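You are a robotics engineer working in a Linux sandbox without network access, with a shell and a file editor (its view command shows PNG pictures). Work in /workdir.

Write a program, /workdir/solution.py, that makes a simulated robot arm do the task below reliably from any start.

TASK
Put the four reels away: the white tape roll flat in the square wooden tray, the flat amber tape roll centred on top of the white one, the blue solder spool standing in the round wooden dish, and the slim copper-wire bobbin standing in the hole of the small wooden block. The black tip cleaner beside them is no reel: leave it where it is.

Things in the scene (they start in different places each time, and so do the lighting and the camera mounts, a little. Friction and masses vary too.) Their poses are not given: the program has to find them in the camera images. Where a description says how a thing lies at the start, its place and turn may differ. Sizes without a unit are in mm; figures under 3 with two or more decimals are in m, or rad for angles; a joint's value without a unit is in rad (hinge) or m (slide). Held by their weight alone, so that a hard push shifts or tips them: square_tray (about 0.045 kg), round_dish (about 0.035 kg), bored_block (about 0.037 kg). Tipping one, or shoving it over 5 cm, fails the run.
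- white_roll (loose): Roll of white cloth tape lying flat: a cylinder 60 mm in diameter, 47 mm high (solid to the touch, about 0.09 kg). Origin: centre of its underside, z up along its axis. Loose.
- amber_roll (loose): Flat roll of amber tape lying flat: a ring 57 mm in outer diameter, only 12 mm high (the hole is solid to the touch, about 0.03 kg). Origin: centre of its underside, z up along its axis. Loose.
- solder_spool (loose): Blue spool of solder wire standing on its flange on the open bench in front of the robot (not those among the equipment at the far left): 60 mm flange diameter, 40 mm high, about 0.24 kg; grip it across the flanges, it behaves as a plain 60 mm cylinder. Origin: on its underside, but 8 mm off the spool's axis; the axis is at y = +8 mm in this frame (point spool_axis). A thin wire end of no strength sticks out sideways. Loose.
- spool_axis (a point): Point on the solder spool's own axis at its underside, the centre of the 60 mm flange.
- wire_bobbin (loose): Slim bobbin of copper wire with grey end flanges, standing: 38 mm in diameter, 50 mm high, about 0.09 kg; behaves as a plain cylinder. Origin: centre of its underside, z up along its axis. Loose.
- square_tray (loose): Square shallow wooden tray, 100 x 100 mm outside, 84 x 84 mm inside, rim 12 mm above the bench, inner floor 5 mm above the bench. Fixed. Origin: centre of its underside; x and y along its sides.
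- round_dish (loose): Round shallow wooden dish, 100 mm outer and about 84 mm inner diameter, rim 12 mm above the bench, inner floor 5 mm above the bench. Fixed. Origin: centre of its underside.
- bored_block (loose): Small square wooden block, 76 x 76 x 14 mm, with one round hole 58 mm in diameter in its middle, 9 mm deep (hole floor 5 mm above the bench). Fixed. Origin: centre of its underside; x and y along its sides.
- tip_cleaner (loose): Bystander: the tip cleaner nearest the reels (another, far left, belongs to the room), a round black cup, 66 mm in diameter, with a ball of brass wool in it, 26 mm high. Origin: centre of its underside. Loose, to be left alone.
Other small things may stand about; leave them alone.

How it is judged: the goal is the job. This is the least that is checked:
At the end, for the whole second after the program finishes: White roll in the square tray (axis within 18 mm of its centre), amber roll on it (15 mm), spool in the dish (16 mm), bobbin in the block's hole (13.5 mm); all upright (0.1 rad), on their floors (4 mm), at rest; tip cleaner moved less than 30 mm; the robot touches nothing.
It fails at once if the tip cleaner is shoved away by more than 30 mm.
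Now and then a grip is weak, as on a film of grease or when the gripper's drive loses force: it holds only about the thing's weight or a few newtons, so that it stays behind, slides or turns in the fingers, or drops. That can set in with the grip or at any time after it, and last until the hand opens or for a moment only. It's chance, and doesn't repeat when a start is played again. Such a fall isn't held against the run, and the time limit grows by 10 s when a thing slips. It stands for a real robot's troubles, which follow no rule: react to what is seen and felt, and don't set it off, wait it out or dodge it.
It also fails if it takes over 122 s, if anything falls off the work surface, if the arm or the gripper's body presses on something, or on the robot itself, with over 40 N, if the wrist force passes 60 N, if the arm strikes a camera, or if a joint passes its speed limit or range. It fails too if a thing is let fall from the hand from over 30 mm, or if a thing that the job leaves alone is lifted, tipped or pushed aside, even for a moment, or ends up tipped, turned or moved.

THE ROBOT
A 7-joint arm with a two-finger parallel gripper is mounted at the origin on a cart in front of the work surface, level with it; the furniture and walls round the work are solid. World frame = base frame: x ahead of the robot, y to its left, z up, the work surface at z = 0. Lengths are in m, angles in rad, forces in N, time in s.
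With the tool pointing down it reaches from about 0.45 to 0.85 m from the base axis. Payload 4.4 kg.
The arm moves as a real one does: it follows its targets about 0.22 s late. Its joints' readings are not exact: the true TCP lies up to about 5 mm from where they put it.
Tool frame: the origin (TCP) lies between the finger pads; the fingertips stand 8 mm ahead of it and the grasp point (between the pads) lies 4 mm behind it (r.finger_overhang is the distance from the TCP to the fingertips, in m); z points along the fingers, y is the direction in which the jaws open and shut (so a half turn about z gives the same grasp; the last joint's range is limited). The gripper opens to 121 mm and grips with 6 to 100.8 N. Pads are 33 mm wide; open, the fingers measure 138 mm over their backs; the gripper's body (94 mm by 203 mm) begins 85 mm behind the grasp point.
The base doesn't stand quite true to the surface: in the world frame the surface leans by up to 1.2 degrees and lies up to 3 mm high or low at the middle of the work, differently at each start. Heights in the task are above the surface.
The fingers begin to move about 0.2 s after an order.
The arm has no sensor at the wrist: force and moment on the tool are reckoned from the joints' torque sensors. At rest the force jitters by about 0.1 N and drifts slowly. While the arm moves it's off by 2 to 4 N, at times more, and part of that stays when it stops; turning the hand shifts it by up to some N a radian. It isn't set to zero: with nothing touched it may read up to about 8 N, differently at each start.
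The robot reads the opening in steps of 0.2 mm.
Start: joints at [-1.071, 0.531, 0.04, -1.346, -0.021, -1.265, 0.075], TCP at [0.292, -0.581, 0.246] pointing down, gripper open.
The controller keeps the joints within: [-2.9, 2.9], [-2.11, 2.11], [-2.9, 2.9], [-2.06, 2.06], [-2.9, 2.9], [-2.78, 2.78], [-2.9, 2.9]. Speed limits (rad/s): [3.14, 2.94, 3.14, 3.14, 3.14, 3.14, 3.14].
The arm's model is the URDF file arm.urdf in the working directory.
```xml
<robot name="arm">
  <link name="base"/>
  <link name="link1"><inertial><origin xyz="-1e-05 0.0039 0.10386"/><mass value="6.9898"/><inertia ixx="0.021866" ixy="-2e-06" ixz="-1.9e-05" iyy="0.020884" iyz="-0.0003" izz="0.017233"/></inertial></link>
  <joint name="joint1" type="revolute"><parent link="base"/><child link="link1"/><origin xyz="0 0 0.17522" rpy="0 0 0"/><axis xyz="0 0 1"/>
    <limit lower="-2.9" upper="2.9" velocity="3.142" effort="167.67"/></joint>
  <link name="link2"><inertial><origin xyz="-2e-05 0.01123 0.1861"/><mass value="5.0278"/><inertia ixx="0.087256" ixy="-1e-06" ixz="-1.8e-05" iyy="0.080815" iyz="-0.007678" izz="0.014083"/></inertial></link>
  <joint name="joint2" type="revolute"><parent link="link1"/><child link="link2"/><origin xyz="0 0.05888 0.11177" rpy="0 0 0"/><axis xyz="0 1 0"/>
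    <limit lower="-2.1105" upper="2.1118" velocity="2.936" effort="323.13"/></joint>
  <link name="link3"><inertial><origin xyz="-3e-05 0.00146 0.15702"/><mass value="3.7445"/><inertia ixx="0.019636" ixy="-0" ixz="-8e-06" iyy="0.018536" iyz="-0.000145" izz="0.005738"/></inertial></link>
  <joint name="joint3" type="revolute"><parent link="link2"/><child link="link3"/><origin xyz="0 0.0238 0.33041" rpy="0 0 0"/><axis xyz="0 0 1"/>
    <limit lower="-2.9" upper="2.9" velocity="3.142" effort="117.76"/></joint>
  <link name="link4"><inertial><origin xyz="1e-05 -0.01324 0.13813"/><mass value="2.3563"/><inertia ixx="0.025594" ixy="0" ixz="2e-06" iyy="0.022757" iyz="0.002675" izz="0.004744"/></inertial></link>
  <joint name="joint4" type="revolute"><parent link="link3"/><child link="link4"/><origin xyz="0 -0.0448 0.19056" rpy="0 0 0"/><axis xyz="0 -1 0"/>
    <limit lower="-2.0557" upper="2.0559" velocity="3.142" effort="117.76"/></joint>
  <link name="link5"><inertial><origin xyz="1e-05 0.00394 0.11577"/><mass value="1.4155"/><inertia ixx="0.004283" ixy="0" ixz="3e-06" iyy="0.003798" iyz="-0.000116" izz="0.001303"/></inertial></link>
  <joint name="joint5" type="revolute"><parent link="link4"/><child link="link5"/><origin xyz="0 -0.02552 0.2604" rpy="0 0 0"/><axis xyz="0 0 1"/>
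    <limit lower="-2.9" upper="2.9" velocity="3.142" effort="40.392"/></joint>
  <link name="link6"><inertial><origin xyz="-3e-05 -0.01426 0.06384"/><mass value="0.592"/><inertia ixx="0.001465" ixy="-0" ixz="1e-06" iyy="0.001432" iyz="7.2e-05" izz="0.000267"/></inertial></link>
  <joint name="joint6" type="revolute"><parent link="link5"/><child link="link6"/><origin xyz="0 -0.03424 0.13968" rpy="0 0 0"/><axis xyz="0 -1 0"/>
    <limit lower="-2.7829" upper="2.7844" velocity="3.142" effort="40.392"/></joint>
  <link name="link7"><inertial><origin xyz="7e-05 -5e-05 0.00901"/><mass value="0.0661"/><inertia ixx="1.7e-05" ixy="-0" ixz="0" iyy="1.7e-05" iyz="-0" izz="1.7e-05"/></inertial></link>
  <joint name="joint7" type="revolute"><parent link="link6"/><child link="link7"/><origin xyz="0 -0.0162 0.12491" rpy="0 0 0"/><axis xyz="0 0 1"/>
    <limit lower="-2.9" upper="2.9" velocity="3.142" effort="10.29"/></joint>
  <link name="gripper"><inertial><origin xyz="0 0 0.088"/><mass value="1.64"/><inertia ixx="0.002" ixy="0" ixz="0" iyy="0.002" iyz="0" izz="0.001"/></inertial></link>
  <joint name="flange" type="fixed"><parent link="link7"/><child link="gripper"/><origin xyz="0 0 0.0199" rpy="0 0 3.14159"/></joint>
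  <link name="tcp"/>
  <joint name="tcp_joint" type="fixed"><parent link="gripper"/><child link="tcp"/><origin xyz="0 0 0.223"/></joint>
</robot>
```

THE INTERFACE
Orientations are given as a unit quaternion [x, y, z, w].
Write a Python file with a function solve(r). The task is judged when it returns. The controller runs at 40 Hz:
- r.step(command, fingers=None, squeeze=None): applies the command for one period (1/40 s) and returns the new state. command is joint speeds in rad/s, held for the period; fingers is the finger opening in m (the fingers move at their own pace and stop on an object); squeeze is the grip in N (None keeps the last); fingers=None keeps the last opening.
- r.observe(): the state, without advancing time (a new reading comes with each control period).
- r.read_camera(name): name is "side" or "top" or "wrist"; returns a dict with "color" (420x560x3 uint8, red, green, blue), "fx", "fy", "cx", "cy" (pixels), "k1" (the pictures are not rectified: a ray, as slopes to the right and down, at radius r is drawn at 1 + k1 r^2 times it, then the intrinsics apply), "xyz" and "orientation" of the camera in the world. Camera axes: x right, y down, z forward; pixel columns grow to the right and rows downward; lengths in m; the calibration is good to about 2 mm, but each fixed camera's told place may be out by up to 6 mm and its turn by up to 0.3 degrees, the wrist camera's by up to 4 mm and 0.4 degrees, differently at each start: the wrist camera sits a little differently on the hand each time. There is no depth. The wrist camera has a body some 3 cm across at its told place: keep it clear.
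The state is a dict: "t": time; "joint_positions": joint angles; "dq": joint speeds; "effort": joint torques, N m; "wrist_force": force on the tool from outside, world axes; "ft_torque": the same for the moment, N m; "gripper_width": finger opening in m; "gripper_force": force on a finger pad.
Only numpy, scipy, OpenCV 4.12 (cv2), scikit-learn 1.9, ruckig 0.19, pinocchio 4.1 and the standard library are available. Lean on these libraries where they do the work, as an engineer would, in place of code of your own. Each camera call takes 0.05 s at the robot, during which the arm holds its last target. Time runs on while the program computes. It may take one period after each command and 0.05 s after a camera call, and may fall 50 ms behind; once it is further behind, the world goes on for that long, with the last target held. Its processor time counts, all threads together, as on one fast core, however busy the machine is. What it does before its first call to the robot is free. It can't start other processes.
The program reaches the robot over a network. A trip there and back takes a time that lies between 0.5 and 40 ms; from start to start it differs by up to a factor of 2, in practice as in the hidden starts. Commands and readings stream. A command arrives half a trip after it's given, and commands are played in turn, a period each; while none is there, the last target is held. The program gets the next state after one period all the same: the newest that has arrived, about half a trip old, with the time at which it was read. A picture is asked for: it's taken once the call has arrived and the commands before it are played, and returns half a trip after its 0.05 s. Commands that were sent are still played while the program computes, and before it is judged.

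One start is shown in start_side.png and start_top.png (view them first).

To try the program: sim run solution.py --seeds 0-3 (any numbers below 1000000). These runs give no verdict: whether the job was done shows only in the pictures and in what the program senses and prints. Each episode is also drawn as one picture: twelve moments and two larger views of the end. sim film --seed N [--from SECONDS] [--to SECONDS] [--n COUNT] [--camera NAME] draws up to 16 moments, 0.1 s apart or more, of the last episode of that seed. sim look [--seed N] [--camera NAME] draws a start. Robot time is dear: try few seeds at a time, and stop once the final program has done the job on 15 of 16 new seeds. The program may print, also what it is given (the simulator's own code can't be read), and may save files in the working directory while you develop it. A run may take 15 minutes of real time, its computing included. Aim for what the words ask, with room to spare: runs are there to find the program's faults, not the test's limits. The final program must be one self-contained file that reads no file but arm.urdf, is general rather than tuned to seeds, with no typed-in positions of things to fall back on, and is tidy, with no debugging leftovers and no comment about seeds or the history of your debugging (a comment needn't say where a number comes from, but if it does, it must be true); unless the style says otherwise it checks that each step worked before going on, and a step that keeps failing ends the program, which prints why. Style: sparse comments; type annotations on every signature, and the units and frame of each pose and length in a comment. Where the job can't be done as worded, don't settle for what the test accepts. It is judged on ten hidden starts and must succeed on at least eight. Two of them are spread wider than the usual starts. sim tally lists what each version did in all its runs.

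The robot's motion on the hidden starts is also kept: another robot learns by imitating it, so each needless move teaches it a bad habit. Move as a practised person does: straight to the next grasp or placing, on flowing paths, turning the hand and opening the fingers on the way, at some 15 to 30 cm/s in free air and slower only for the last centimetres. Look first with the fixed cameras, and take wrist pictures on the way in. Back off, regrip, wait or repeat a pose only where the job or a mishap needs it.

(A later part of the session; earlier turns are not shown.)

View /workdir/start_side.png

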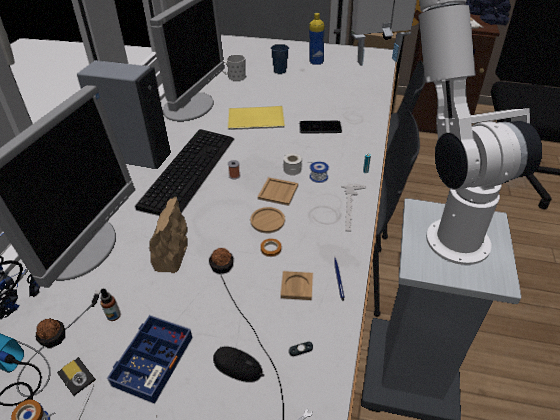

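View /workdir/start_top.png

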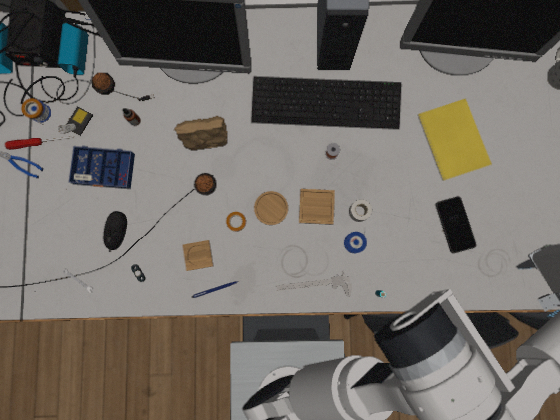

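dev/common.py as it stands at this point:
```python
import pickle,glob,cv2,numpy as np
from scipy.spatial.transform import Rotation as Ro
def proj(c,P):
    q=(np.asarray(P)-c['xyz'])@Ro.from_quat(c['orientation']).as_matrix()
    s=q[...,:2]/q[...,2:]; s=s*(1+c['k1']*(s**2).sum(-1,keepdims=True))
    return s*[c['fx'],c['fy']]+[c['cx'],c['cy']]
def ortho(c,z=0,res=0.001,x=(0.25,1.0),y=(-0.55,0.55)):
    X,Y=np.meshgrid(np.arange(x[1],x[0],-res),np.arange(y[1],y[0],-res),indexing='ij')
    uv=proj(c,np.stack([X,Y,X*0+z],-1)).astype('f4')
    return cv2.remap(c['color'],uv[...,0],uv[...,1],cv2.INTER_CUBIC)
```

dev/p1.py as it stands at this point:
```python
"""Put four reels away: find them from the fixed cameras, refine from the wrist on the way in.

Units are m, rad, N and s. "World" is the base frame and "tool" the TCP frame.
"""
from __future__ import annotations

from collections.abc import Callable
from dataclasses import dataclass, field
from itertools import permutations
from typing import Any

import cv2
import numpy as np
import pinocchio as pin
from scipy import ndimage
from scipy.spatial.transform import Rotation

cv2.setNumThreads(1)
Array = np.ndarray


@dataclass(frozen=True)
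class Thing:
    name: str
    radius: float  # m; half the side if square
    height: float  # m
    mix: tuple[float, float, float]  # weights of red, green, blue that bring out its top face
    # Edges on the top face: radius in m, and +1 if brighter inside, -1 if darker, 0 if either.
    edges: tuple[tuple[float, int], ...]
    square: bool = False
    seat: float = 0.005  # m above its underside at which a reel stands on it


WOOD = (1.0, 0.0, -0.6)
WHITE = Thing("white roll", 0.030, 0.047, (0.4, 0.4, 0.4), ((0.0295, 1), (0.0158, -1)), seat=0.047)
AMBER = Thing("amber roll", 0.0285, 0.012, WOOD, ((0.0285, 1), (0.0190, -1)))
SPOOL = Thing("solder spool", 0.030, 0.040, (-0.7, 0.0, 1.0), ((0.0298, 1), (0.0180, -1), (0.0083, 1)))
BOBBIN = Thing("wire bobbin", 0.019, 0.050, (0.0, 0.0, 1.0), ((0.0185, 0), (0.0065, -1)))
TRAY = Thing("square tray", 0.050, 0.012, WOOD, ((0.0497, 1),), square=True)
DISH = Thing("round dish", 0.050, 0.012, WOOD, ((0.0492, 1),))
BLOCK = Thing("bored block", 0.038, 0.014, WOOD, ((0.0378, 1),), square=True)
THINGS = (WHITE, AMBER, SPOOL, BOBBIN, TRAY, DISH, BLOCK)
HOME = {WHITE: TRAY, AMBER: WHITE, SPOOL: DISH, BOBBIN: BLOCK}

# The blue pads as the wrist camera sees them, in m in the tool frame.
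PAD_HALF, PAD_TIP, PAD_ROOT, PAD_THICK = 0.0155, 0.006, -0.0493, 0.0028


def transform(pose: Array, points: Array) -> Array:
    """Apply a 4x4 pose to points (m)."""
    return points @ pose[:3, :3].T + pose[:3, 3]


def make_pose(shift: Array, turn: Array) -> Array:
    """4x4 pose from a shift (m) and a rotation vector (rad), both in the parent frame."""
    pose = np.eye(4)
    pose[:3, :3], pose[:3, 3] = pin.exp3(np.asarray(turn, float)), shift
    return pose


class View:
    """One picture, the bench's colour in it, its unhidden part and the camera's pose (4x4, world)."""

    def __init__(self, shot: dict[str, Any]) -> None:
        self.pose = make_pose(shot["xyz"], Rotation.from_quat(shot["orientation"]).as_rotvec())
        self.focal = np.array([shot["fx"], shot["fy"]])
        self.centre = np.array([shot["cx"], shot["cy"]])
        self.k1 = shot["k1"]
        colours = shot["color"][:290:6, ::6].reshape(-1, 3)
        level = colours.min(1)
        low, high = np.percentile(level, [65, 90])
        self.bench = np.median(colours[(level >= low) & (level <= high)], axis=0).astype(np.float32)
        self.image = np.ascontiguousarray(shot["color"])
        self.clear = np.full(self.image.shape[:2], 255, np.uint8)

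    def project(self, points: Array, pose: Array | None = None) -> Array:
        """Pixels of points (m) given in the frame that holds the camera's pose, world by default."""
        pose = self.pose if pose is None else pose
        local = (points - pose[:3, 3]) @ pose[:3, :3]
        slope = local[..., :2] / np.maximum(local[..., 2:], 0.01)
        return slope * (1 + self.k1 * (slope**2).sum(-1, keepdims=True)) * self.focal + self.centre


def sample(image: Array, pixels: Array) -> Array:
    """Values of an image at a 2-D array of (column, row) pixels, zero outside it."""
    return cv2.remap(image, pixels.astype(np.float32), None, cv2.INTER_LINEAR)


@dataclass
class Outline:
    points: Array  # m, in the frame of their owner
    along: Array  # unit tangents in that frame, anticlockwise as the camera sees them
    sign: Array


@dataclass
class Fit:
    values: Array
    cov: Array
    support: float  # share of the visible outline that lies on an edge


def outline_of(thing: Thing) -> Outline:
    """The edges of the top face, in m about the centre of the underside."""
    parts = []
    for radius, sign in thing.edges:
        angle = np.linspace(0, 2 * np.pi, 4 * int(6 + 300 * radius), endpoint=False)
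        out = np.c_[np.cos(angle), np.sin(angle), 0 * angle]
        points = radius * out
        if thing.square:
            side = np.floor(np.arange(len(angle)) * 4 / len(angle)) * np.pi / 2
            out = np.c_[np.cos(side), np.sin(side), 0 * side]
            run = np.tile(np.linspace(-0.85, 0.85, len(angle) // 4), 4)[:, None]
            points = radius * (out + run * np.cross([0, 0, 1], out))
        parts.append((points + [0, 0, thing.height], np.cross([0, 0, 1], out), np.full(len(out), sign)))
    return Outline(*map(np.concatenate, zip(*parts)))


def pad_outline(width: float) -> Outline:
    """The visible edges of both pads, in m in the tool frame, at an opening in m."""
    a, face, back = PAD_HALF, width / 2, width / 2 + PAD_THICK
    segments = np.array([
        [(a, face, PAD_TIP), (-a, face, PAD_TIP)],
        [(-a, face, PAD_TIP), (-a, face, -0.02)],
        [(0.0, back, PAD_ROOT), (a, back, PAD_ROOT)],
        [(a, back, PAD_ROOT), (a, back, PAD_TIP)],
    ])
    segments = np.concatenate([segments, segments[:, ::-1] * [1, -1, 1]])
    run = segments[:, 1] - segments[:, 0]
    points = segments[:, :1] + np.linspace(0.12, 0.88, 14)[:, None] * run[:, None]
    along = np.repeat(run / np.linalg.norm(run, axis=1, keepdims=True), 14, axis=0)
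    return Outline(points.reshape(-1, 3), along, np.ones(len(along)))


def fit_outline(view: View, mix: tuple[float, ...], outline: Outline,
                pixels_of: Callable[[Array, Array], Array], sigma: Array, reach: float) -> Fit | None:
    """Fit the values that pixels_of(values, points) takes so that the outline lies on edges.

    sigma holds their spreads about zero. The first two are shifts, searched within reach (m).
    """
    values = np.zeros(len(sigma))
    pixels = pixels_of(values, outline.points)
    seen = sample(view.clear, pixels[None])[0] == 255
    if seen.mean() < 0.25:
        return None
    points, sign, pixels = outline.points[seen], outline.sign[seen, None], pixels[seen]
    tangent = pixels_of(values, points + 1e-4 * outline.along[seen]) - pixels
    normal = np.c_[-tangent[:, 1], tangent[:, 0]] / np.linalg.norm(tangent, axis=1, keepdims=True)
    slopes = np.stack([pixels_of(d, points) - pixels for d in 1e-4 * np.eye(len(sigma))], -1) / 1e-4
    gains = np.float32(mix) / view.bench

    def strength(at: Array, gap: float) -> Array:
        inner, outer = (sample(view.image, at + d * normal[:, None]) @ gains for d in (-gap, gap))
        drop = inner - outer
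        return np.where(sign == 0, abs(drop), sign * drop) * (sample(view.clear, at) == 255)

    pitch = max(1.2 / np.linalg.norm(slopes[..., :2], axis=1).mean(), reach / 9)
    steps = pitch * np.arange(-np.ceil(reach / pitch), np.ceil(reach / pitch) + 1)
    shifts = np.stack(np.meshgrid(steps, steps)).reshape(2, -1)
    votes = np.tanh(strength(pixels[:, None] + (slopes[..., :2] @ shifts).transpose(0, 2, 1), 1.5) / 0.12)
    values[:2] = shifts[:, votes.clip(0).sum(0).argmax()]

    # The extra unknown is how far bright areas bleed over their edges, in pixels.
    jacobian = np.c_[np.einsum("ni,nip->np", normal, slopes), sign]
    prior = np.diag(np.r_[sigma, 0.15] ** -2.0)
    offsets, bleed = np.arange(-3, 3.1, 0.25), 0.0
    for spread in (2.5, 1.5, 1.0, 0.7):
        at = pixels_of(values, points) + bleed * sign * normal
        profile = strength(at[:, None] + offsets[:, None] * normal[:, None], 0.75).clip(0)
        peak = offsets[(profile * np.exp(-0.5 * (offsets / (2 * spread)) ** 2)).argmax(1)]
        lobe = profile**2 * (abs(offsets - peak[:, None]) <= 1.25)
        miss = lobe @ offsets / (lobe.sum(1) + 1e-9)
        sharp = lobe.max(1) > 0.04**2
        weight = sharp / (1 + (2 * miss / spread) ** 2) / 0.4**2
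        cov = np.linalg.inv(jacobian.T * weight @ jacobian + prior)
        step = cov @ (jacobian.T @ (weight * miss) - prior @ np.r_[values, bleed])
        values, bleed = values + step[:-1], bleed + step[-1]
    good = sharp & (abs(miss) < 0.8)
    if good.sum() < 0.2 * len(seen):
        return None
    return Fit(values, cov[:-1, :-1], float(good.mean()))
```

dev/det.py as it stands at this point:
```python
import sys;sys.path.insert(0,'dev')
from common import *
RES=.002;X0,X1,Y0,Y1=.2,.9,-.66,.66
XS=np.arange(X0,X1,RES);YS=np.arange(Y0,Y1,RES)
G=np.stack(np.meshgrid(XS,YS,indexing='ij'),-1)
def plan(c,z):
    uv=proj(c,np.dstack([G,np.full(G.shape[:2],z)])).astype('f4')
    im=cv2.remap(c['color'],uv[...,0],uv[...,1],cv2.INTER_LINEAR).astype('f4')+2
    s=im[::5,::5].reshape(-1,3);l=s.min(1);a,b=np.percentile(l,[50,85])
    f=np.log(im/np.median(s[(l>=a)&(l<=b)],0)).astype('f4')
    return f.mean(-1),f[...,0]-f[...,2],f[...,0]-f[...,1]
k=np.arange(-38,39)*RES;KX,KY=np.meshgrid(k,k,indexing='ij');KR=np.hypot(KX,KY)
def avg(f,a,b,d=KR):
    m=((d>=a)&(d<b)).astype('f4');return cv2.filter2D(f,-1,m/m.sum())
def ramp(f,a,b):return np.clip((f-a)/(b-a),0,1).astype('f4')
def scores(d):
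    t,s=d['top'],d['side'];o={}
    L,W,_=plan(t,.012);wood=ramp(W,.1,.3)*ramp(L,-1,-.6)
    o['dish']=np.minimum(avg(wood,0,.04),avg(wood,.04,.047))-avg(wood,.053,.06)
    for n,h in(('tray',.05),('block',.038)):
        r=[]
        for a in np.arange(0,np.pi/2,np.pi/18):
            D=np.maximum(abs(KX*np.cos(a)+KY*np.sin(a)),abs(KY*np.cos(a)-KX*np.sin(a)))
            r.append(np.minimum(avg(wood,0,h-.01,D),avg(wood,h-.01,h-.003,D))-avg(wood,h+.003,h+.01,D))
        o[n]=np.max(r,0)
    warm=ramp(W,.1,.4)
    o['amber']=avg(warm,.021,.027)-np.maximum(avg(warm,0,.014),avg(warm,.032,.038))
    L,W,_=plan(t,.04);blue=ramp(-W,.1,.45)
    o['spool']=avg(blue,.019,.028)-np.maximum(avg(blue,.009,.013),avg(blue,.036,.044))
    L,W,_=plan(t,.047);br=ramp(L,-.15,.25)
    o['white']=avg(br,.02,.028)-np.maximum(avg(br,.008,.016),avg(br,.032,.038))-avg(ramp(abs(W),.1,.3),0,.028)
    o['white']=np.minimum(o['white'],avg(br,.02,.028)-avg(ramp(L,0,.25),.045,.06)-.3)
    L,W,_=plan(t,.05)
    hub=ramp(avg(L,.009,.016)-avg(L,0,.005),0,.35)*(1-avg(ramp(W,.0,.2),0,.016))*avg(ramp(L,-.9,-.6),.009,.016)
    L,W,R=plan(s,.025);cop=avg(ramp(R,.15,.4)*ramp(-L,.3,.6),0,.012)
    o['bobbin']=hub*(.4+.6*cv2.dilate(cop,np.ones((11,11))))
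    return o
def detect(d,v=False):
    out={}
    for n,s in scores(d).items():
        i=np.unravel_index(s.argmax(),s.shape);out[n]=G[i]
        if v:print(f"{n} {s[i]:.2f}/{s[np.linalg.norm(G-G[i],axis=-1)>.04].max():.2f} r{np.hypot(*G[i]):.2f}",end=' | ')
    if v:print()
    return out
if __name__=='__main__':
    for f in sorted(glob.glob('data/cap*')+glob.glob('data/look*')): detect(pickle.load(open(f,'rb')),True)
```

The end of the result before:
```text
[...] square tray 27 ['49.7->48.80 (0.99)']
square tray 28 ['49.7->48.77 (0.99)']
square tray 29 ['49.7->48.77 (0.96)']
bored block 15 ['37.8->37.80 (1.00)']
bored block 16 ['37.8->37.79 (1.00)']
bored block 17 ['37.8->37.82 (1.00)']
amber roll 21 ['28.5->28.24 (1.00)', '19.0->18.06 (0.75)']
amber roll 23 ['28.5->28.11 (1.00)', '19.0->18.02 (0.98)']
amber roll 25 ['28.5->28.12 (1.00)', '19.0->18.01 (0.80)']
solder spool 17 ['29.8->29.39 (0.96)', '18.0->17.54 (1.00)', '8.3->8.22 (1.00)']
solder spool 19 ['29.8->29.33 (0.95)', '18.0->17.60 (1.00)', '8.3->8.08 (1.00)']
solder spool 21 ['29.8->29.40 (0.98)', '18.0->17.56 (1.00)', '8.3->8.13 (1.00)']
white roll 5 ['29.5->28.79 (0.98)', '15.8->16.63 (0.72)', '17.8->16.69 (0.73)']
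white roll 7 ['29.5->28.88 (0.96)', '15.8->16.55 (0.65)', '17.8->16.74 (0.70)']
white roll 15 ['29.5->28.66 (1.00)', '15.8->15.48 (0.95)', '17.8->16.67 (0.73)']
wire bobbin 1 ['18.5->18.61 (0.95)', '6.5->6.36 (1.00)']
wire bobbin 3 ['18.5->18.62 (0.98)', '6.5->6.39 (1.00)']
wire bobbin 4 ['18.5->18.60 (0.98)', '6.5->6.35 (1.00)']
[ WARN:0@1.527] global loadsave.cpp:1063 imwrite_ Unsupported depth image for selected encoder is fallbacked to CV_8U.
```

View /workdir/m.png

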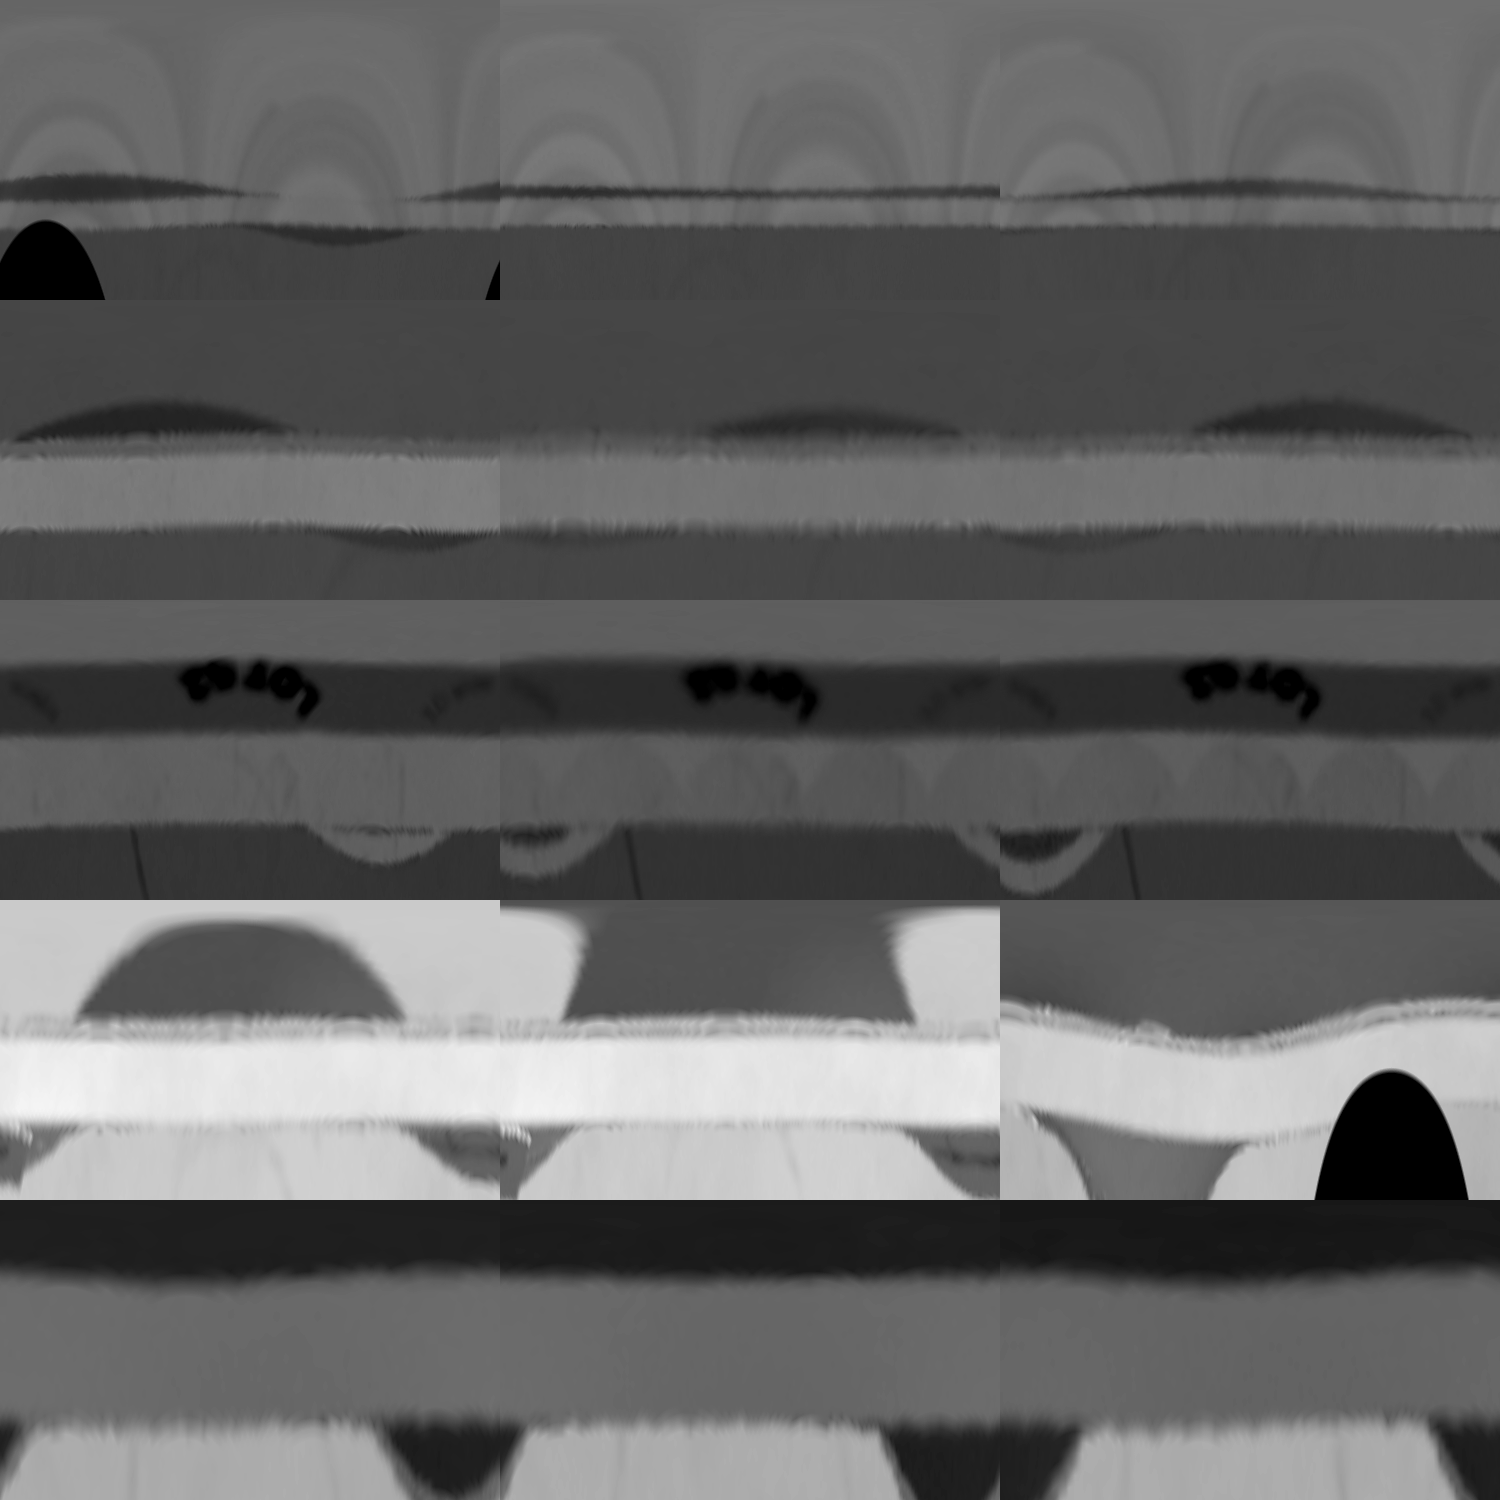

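```bash
cd /workdir; python3 - <<'E'
s=open('dev/p1.py').read()
a=s.index('WHITE = Thing');b=s.index('THINGS =')
s=s[:a]+'''WHITE = Thing("white roll", 0.030, 0.047, (0.4, 0.4, 0.4), ((0.0288, 1), (0.0154, -1)), seat=0.047)
AMBER = Thing("amber roll", 0.0285, 0.012, (1.0, 0.0, -0.85), ((0.0282, 1), (0.0191, -1)))
SPOOL = Thing("solder spool", 0.030, 0.040, (-0.7, 0.0, 1.0), ((0.0294, 1), (0.0176, -1), (0.0081, 1)))
BOBBIN = Thing("wire bobbin", 0.019, 0.050, (0.0, 0.0, 1.0), ((0.0186, 0), (0.0064, -1)))
TRAY = Thing("square tray", 0.050, 0.012, WOOD, ((0.0489, 1),), square=True)
DISH = Thing("round dish", 0.050, 0.012, WOOD, ((0.0490, 1),))
BLOCK = Thing("bored block", 0.038, 0.014, WOOD, ((0.0378, 1),), square=True)
'''+s[b:]
s=s.replace("from dataclasses import dataclass, field","from dataclasses import dataclass").replace("import pinocchio as pin\n","import pinocchio as pin\nimport ruckig\n")
s=s.replace('''PAD_THICK = 0.0155, 0.006, -0.0493, 0.0028
''','''PAD_THICK = 0.0155, 0.006, -0.0493, 0.0028
CELL = 0.003  # m, cell size of plan views of the bench
SURVEYED = ((0.24, 0.96), (-0.66, 0.66))  # m, world x and y range of the plan views

TICK = 0.025  # s
# Rows: speed, acceleration, jerk. Columns: across (m), up or down (m), hand yaw, elbow swivel (rad).
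PACE = np.array([[0.27, 0.20, 1.3, 0.6], [0.8, 0.8, 3.5, 1.5], [4.0, 4.5, 18.0, 8.0]])
CREEP = 0.010  # m/s while feeling for a floor
SQUEEZE = 16.0  # N
HEADROOM = 0.012  # m over obstacles in the bends of a path, and twice that between them
# Nearest distance from the base axis (m) at which a vertical tool gets to the bench, by joint 3 (rad).
INNER_REACH = np.array([[0.395, 0.400, 0.413, 0.436, 0.468, 0.502], [-1.45, -1.2, -0.9, -0.6, -0.3, 0.0]])
MAX_MISHAPS = 4  # for each reel
DEADLINE = 116.0  # s


class GiveUp(Exception):
    """The job cannot go on."""


class Mishap(Exception):
    """A step failed and the reel has to be found anew."""

    def __init__(self, reel: Thing, why: str) -> None:
        super().__init__(f"{reel.name}: {why}")
        self.reel = reel
''')
open('dev/p1.py','w').write(s)
E
cat > dev/p2.py <<'E'


def fit_thing(view: View, thing: Thing, place: Array, yaw: float, reach: float) -> Fit | None:
    """Offsets (x, y, z, yaw) of an upright thing from a guess at its underside (m, world)."""

    def pixels_of(offset: Array, points: Array) -> Array:
        return view.project(transform(make_pose(place + offset[:3], [0, 0, yaw + offset[3]]), points))

    sigma = np.array([0.02, 0.02, 0.01, 0.1])
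    return fit_outline(view, thing.mix, outline_of(thing), pixels_of, sigma, reach)


def ramp(values: Array, low: float, high: float) -> Array:
    return np.clip((values - low) / (high - low), 0, 1)


def band(radii: tuple[float, float], yaw: float | None = None) -> Array:
    """Averaging kernel over a ring between two radii (m); with a yaw (rad), over a square frame."""
    half = int(radii[1] * (1 if yaw is None else 1.42) / CELL) + 1
    x, y = CELL * np.mgrid[-half:half + 1, -half:half + 1]
    distance = np.hypot(x, y)
    if yaw is not None:
        turned = (x + 1j * y) * np.exp(-1j * yaw)
        distance = np.maximum(abs(turned.real), abs(turned.imag))
    inside = (distance >= radii[0]) & (distance < radii[1])
    return np.float32(inside / inside.sum())


def mean_in(feature: Array, inner: float, outer: float, yaw: float | None = None) -> Array:
    """Mean of a plan-view feature in the band between two radii (m) round each cell."""
    return cv2.filter2D(np.float32(feature), -1, band((inner, outer), yaw))


class Plan:
    """A picture redrawn from above on the survey grid, as log colour ratios to the bench."""

    cells = np.stack(np.meshgrid(*(np.arange(*span, CELL) for span in SURVEYED), indexing="ij"), -1)

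    def __init__(self, view: View, height: float) -> None:
        """height (m, world) is the level that is drawn true to place."""
        coarse = np.stack(np.meshgrid(*(np.arange(low, high + 4 * CELL, 4 * CELL) for low, high in SURVEYED),
                                      [height], indexing="ij"), -1)[:, :, 0]
        rows, columns = self.cells.shape[:2]
        pixels = cv2.warpAffine(np.float32(view.project(coarse)), np.eye(2, 3) * 4, (columns, rows))
        self.seen = sample(view.clear, pixels) == 255
        red, green, blue = (np.log((plane + np.float32(2)) / (level + 2)) * self.seen
                            for plane, level in zip(cv2.split(sample(view.image, pixels)), view.bench))
        self.light, self.warm, self.red = (red + green + blue) / 3, red - blue, red - green

    def marked(self) -> Array:
        """Cells that are plainly not bare bench."""
        return (self.light < -0.35) | (abs(self.warm) > 0.2)


def likeness(thing: Thing, plan: Plan, yaw: float | None = None) -> Array:
    """How much each cell looks like the middle of the thing's top face, up to 1."""
    if thing not in HOME:
        wood, edge = ramp(plan.warm, 0.1, 0.3) * ramp(plan.light, -1.0, -0.6), thing.radius
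        return mean_in(wood, 0, edge - 0.003, yaw) - mean_in(wood, edge + 0.003, edge + 0.010, yaw)
    if thing is AMBER:
        amber = ramp(plan.warm, 0.1, 0.4)
        return mean_in(amber, 0.021, 0.027) - np.maximum(mean_in(amber, 0, 0.014), mean_in(amber, 0.032, 0.038))
    if thing is SPOOL:
        blue = ramp(-plan.warm, 0.1, 0.45)
        return mean_in(blue, 0.019, 0.028) - np.maximum(mean_in(blue, 0.009, 0.014), mean_in(blue, 0.036, 0.044))
    if thing is WHITE:
        ring = mean_in(plan.light, 0.019, 0.027)
        surround = np.maximum(mean_in(plan.light.clip(-0.1), 0.032, 0.042), mean_in(plan.light, 0, 0.015))
        return ramp(ring - surround, 0, 0.15) * (1 - mean_in(ramp(abs(plan.warm), 0.1, 0.3), 0.019, 0.027))
    flange = mean_in(plan.light, 0.009, 0.016)
    grey = mean_in(ramp(-plan.warm, -0.15, 0) * ramp(plan.light, -0.9, -0.6), 0.009, 0.016)
    hub = ramp(flange - mean_in(plan.light, 0, 0.005), 0, 0.3)
    even = 1 - ramp(mean_in(plan.light**2, 0.009, 0.016) - flange**2, 0.02, 0.06)
    return hub * grey * even


def flank_likeness(thing: Thing, side: View) -> Array:
    """How much each cell looks like the foot of the white roll or the bobbin, seen from the side."""
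    plan = Plan(side, thing.height / 3)
    if thing is BOBBIN:
        flank = ramp(plan.red, 0.15, 0.35) * ramp(-plan.light, 0.2, 0.5)
    else:
        flank = ramp(-plan.light, 0.1, 0.3) * ramp(plan.light, -1.4, -1.0) * (1 - ramp(abs(plan.warm), 0.1, 0.2))
    return cv2.dilate(mean_in(flank, 0, 0.6 * thing.radius), np.ones((7, 7), np.uint8))


def spot(thing: Thing, top: View, side: View) -> tuple[Array, float] | None:
    """Place (x, y in m, world) and yaw (rad) of a thing from the fixed cameras."""
    plan = Plan(top, thing.height)
    yaws = np.arange(6) * np.pi / 12 if thing.square else [None]
    scores = np.stack([likeness(thing, plan, yaw) for yaw in yaws])
    if thing in (WHITE, BOBBIN):
        scores *= 0.4 + 0.6 * flank_likeness(thing, side)
    scores *= np.linalg.norm(Plan.cells, axis=-1) < 0.87
    turn, row, column = np.unravel_index(scores.argmax(), scores.shape)
    if scores.max() < (0.25 if thing in (WHITE, BOBBIN) else 0.6):
        return None
    place, yaw = Plan.cells[row, column], float(yaws[turn] or 0.0)
    fit = fit_thing(top, thing, np.r_[place, 0], yaw, 0.002) if thing.square else None
    return place, yaw + (fit.values[3] if fit else 0.0)


def survey_clutter(top: View, side: View, known: dict[Thing, Array]) -> Array:
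    """Points (x, y, top height; m, world) of all that stands about besides the known things (x, y).

    A blob in the top view is taken to be as tall as the patch it hides from the side camera.
    """

    def at_height(mask: Array, view: View, height: float, inverse: bool = False) -> Array:
        """Move a bench-level mask along the camera's rays to a height (m), or back down."""
        scale = 1 - height / view.pose[2, 3]
        foot = ((view.pose[:2, 3] - Plan.cells[0, 0]) / CELL)[::-1]
        flags = cv2.INTER_NEAREST | (cv2.WARP_INVERSE_MAP if inverse else 0)
        return cv2.warpAffine(mask, np.c_[scale * np.eye(2), (1 - scale) * foot], mask.shape[::-1], flags=flags)

    def grown(mask: Array, cells: int) -> Array:
        return cv2.dilate(mask, cv2.getStructuringElement(cv2.MORPH_ELLIPSE, (2 * cells + 1,) * 2))

    above, aside = (cv2.morphologyEx(np.uint8(Plan(view, 0).marked()), cv2.MORPH_OPEN, np.ones((3, 3), np.uint8))
                    for view in (top, side))
    ours = np.zeros_like(above)
    for thing, place in known.items():
        centre = np.rint((place - Plan.cells[0, 0]) / CELL)[::-1].astype(int)
        cv2.circle(ours, tuple(centre), int(thing.radius * (1.42 if thing.square else 1) / CELL), 1, -1)
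    count, blobs = cv2.connectedComponents(above & ~grown(ours, 4))
    column = above | ours
    hidden, above, aside = aside & ~grown(column, 4), grown(above, 1), grown(aside, 5) | grown(ours, 4)
    hull, blob_height = np.zeros(above.shape), np.zeros(count)
    for height in np.arange(0.01, 0.25, 0.01):
        column &= at_height(above | ours, top, height) & at_height(aside, side, height)
        hull[column > 0] = height
        hiding = blobs[(column & at_height(hidden, side, height)) > 0]
        blob_height[np.bincount(hiding, minlength=count) > 3] = height
        hidden &= ~at_height(grown(column, 3), side, height, inverse=True)
    heights = ndimage.maximum_filter(np.minimum(hull, blob_height[blobs] + 0.02).clip(0.01) * (blobs > 0), 2)
    points = np.dstack([Plan.cells, heights])[::2, ::2].reshape(-1, 3)
    return points[points[:, 2] > 0]
E
cat > dev/tdet.py <<'E'
import sys,time;sys.path.insert(0,'dev')
from common import *
import types
S=types.ModuleType('S');sys.modules['S']=S;exec(open('dev/p1.py').read()+open('dev/p2.py').read(),S.__dict__)
o=[]
for f in sorted(glob.glob('data/cap*')+glob.glob('data/look*')):
    d=pickle.load(open(f,'rb'));t0=time.process_time();top,side=S.View(d['top']),S.View(d['side'])
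    K={t:S.spot(t,top,side) for t in S.THINGS};t1=time.process_time()
    C=S.survey_clutter(top,side,{t:k[0] for t,k in K.items()});t2=time.process_time();line=''
    for t in S.THINGS:
        p=S.Plan(top,t.height);s=np.max([S.likeness(t,p,y) for y in (np.arange(6)*np.pi/12 if t.square else [None])],0)
        if t in(S.WHITE,S.BOBBIN):s=s*(.4+.6*S.flank_likeness(t,side))
        s=s*(np.linalg.norm(S.Plan.cells,axis=-1)<.87)
        line+=f"{t.name[-5:]} {s.max():.2f}/{s[np.linalg.norm(S.Plan.cells-K[t][0],axis=-1)>.04].max():.2f} "
    print(f[5:12],line,f'{t1-t0:.2f} {t2-t1:.2f}',len(C))
    im=ortho(d['top'],res=.002,x=(.24,.96),y=(-.66,.66)).copy();px=lambda p:(int((.66-p[1])/.002),int((.96-p[0])/.002))
    for c in C:cv2.circle(im,px(c),1,cv2.applyColorMap(np.uint8([[c[2]/.2*255 if c[2]<.2 else 255]]),cv2.COLORMAP_JET)[0,0,::-1].tolist(),-1)
    for t,k in K.items():cv2.putText(im,t.name.split()[t not in(S.WHITE,S.AMBER)][:3],px(k[0]),0,.5,(255,0,0),1)
    o.append(im)
cv2.imwrite('m.png',np.vstack([np.hstack(o[i:i+4]) for i in range(0,28,4)])[...,::-1])
E
OPENBLAS_NUM_THREADS=1 python3 dev/tdet.py
```

View /workdir/m.png

```text
cap_0_8  roll 0.70/0.07  roll 1.00/0.22 spool 0.96/0.32 obbin 1.00/0.44  tray 0.97/0.86  dish 1.00/0.81 block 0.96/0.59  1.76 0.06 4881
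cap_1_1  roll 1.00/0.12  roll 1.00/0.14 spool 0.95/0.30 obbin 1.00/0.67  tray 0.98/0.86  dish 1.00/0.83 block 1.00/0.60  1.58 0.12 5124
cap_2_4  roll 0.49/0.07  roll 1.00/0.16 spool 0.92/0.30 obbin 1.00/0.44  tray 1.00/0.86  dish 1.00/0.82 block 0.96/0.60  1.58 0.05 4975
cap_3_1  roll 0.77/0.10  roll 1.00/0.16 spool 0.97/0.31 obbin 1.00/0.64  tray 0.98/0.86  dish 1.00/0.82 block 0.99/0.60  2.30 0.14 4988
look_10  roll 0.63/0.09  roll 1.00/0.14 spool 0.99/0.27 obbin 0.66/0.39  tray 0.99/0.87  dish 1.00/0.82 block 0.98/0.60  1.41 0.08 4897
look_11  roll 0.30/0.08  roll 1.00/0.16 spool 0.97/0.30 obbin 0.96/0.40  tray 1.00/0.87  dish 1.00/0.82 block 1.00/0.60  1.33 0.05 4982
look_12  roll 0.39/0.12  roll 1.00/0.17 spool 0.94/0.31 obbin 1.00/0.41  tray 1.00/0.87  dish 1.00/0.81 block 0.99/0.59  1.21 0.05 5053
look_13  roll 0.31/0.04  roll 1.00/0.15 spool 0.93/0.23 obbin 1.00/0.46  tray 1.00/0.87  dish 1.00/0.82 block 0.97/0.59  1.72 0.06 4835
look_14  roll 0.65/0.07  roll 1.00/0.15 spool 0.91/0.34 obbin 1.00/0.39  tray 0.97/0.87  dish 1.00/0.83 block 0.99/0.59  2.12 0.08 5055
look_15  roll 0.39/0.12  roll 1.00/0.15 spool 0.98/0.25 obbin 1.00/0.41  tray 0.98/0.86  dish 1.00/0.81 block 1.00/0.60  1.88 0.11 4959
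look_16  roll 0.28/0.13  roll 1.00/0.15 spool 0.98/0.31 obbin 1.00/0.47  tray 0.99/0.86  dish 1.00/0.82 block 0.98/0.61  1.06 0.04 4974
look_17  roll 0.33/0.06  roll 1.00/0.16 spool 0.95/0.28 obbin 0.99/0.43  tray 1.00/0.86  dish 1.00/0.83 block 1.00/0.60  1.08 0.04 4887
look_18  roll 0.67/0.07  roll 1.00/0.16 spool 0.98/0.34 obbin 1.00/0.39  tray 0.96/0.86  dish 1.00/0.82 block 1.00/0.61  1.24 0.04 5103
look_19  roll 0.32/0.10  roll 1.00/0.17 spool 0.98/0.23 obbin 1.00/0.48  tray 0.98/0.86  dish 0.99/0.82 block 0.98/0.60  1.29 0.04 5017
look_20  roll 0.52/0.35  roll 1.00/0.16 spool 0.97/0.32 obbin 0.99/0.40  tray 0.98/0.86  dish 1.00/0.82 block 0.98/0.65  1.09 0.04 4928
look_21  roll 0.45/0.06  roll 1.00/0.14 spool 0.97/0.24 obbin 1.00/0.39  tray 0.94/0.86  dish 0.99/0.81 block 0.99/0.62  1.08 0.04 4814
look_22  roll 0.33/0.06  roll 1.00/0.17 spool 0.96/0.30 obbin 0.73/0.40  tray 0.99/0.87  dish 1.00/0.82 block 1.00/0.59  1.10 0.04 4873
look_23  roll 0.25/0.05  roll 1.00/0.23 spool 0.93/0.30 obbin 1.00/0.39  tray 0.99/0.87  dish 1.00/0.83 block 0.99/0.59  1.08 0.04 5017
look_24  roll 0.40/0.33  roll 1.00/0.16 spool 0.95/0.30 obbin 1.00/0.41  tray 1.00/0.87  dish 1.00/0.83 block 0.98/0.60  1.10 0.08 4925
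look_25  roll 0.37/0.06  roll 0.99/0.13 spool 0.96/0.23 obbin 0.96/0.40  tray 0.98/0.87  dish 1.00/0.82 block 0.98/0.59  1.30 0.05 4880
look_26  roll 0.40/0.25  roll 1.00/0.15 spool 0.96/0.32 obbin 1.00/0.39  tray 0.99/0.87  dish 1.00/0.83 block 1.00/0.60  1.13 0.04 4890
look_27  roll 0.41/0.11  roll 1.00/0.15 spool 0.93/0.31 obbin 1.00/0.40  tray 1.00/0.85  dish 0.99/0.81 block 1.00/0.62  1.09 0.04 5075
look_28  roll 0.40/0.10  roll 1.00/0.15 spool 0.99/0.32 obbin 1.00/0.40  tray 0.94/0.86  dish 1.00/0.83 block 0.98/0.60  1.10 0.04 5071
look_29  roll 0.34/0.07  roll 1.00/0.15 spool 0.98/0.30 obbin 0.80/0.40  tray 0.96/0.87  dish 1.00/0.83 block 0.96/0.59  1.37 0.06 4960
look_30  roll 0.48/0.13  roll 1.00/0.15 spool 0.97/0.30 obbin 1.00/0.40  tray 0.99/0.86  dish 0.99/0.81 block 1.00/0.60  1.55 0.08 5120
look_31  roll 0.44/0.13  roll 1.00/0.15 spool 0.92/0.30 obbin 1.00/0.41  tray 0.99/0.87  dish 1.00/0.82 block 1.00/0.59  1.48 0.06 5133
look_32  roll 0.36/0.12  roll 1.00/0.15 spool 0.97/0.30 obbin 0.98/0.41  tray 1.00/0.87  dish 1.00/0.81 block 0.99/0.59  1.92 0.11 4950
look_33  roll 0.40/0.05  roll 1.00/0.16 spool 0.95/0.33 obbin 0.63/0.43  tray 0.99/0.86  dish 1.00/0.82 block 0.99/0.60  1.77 0.09 4885
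```

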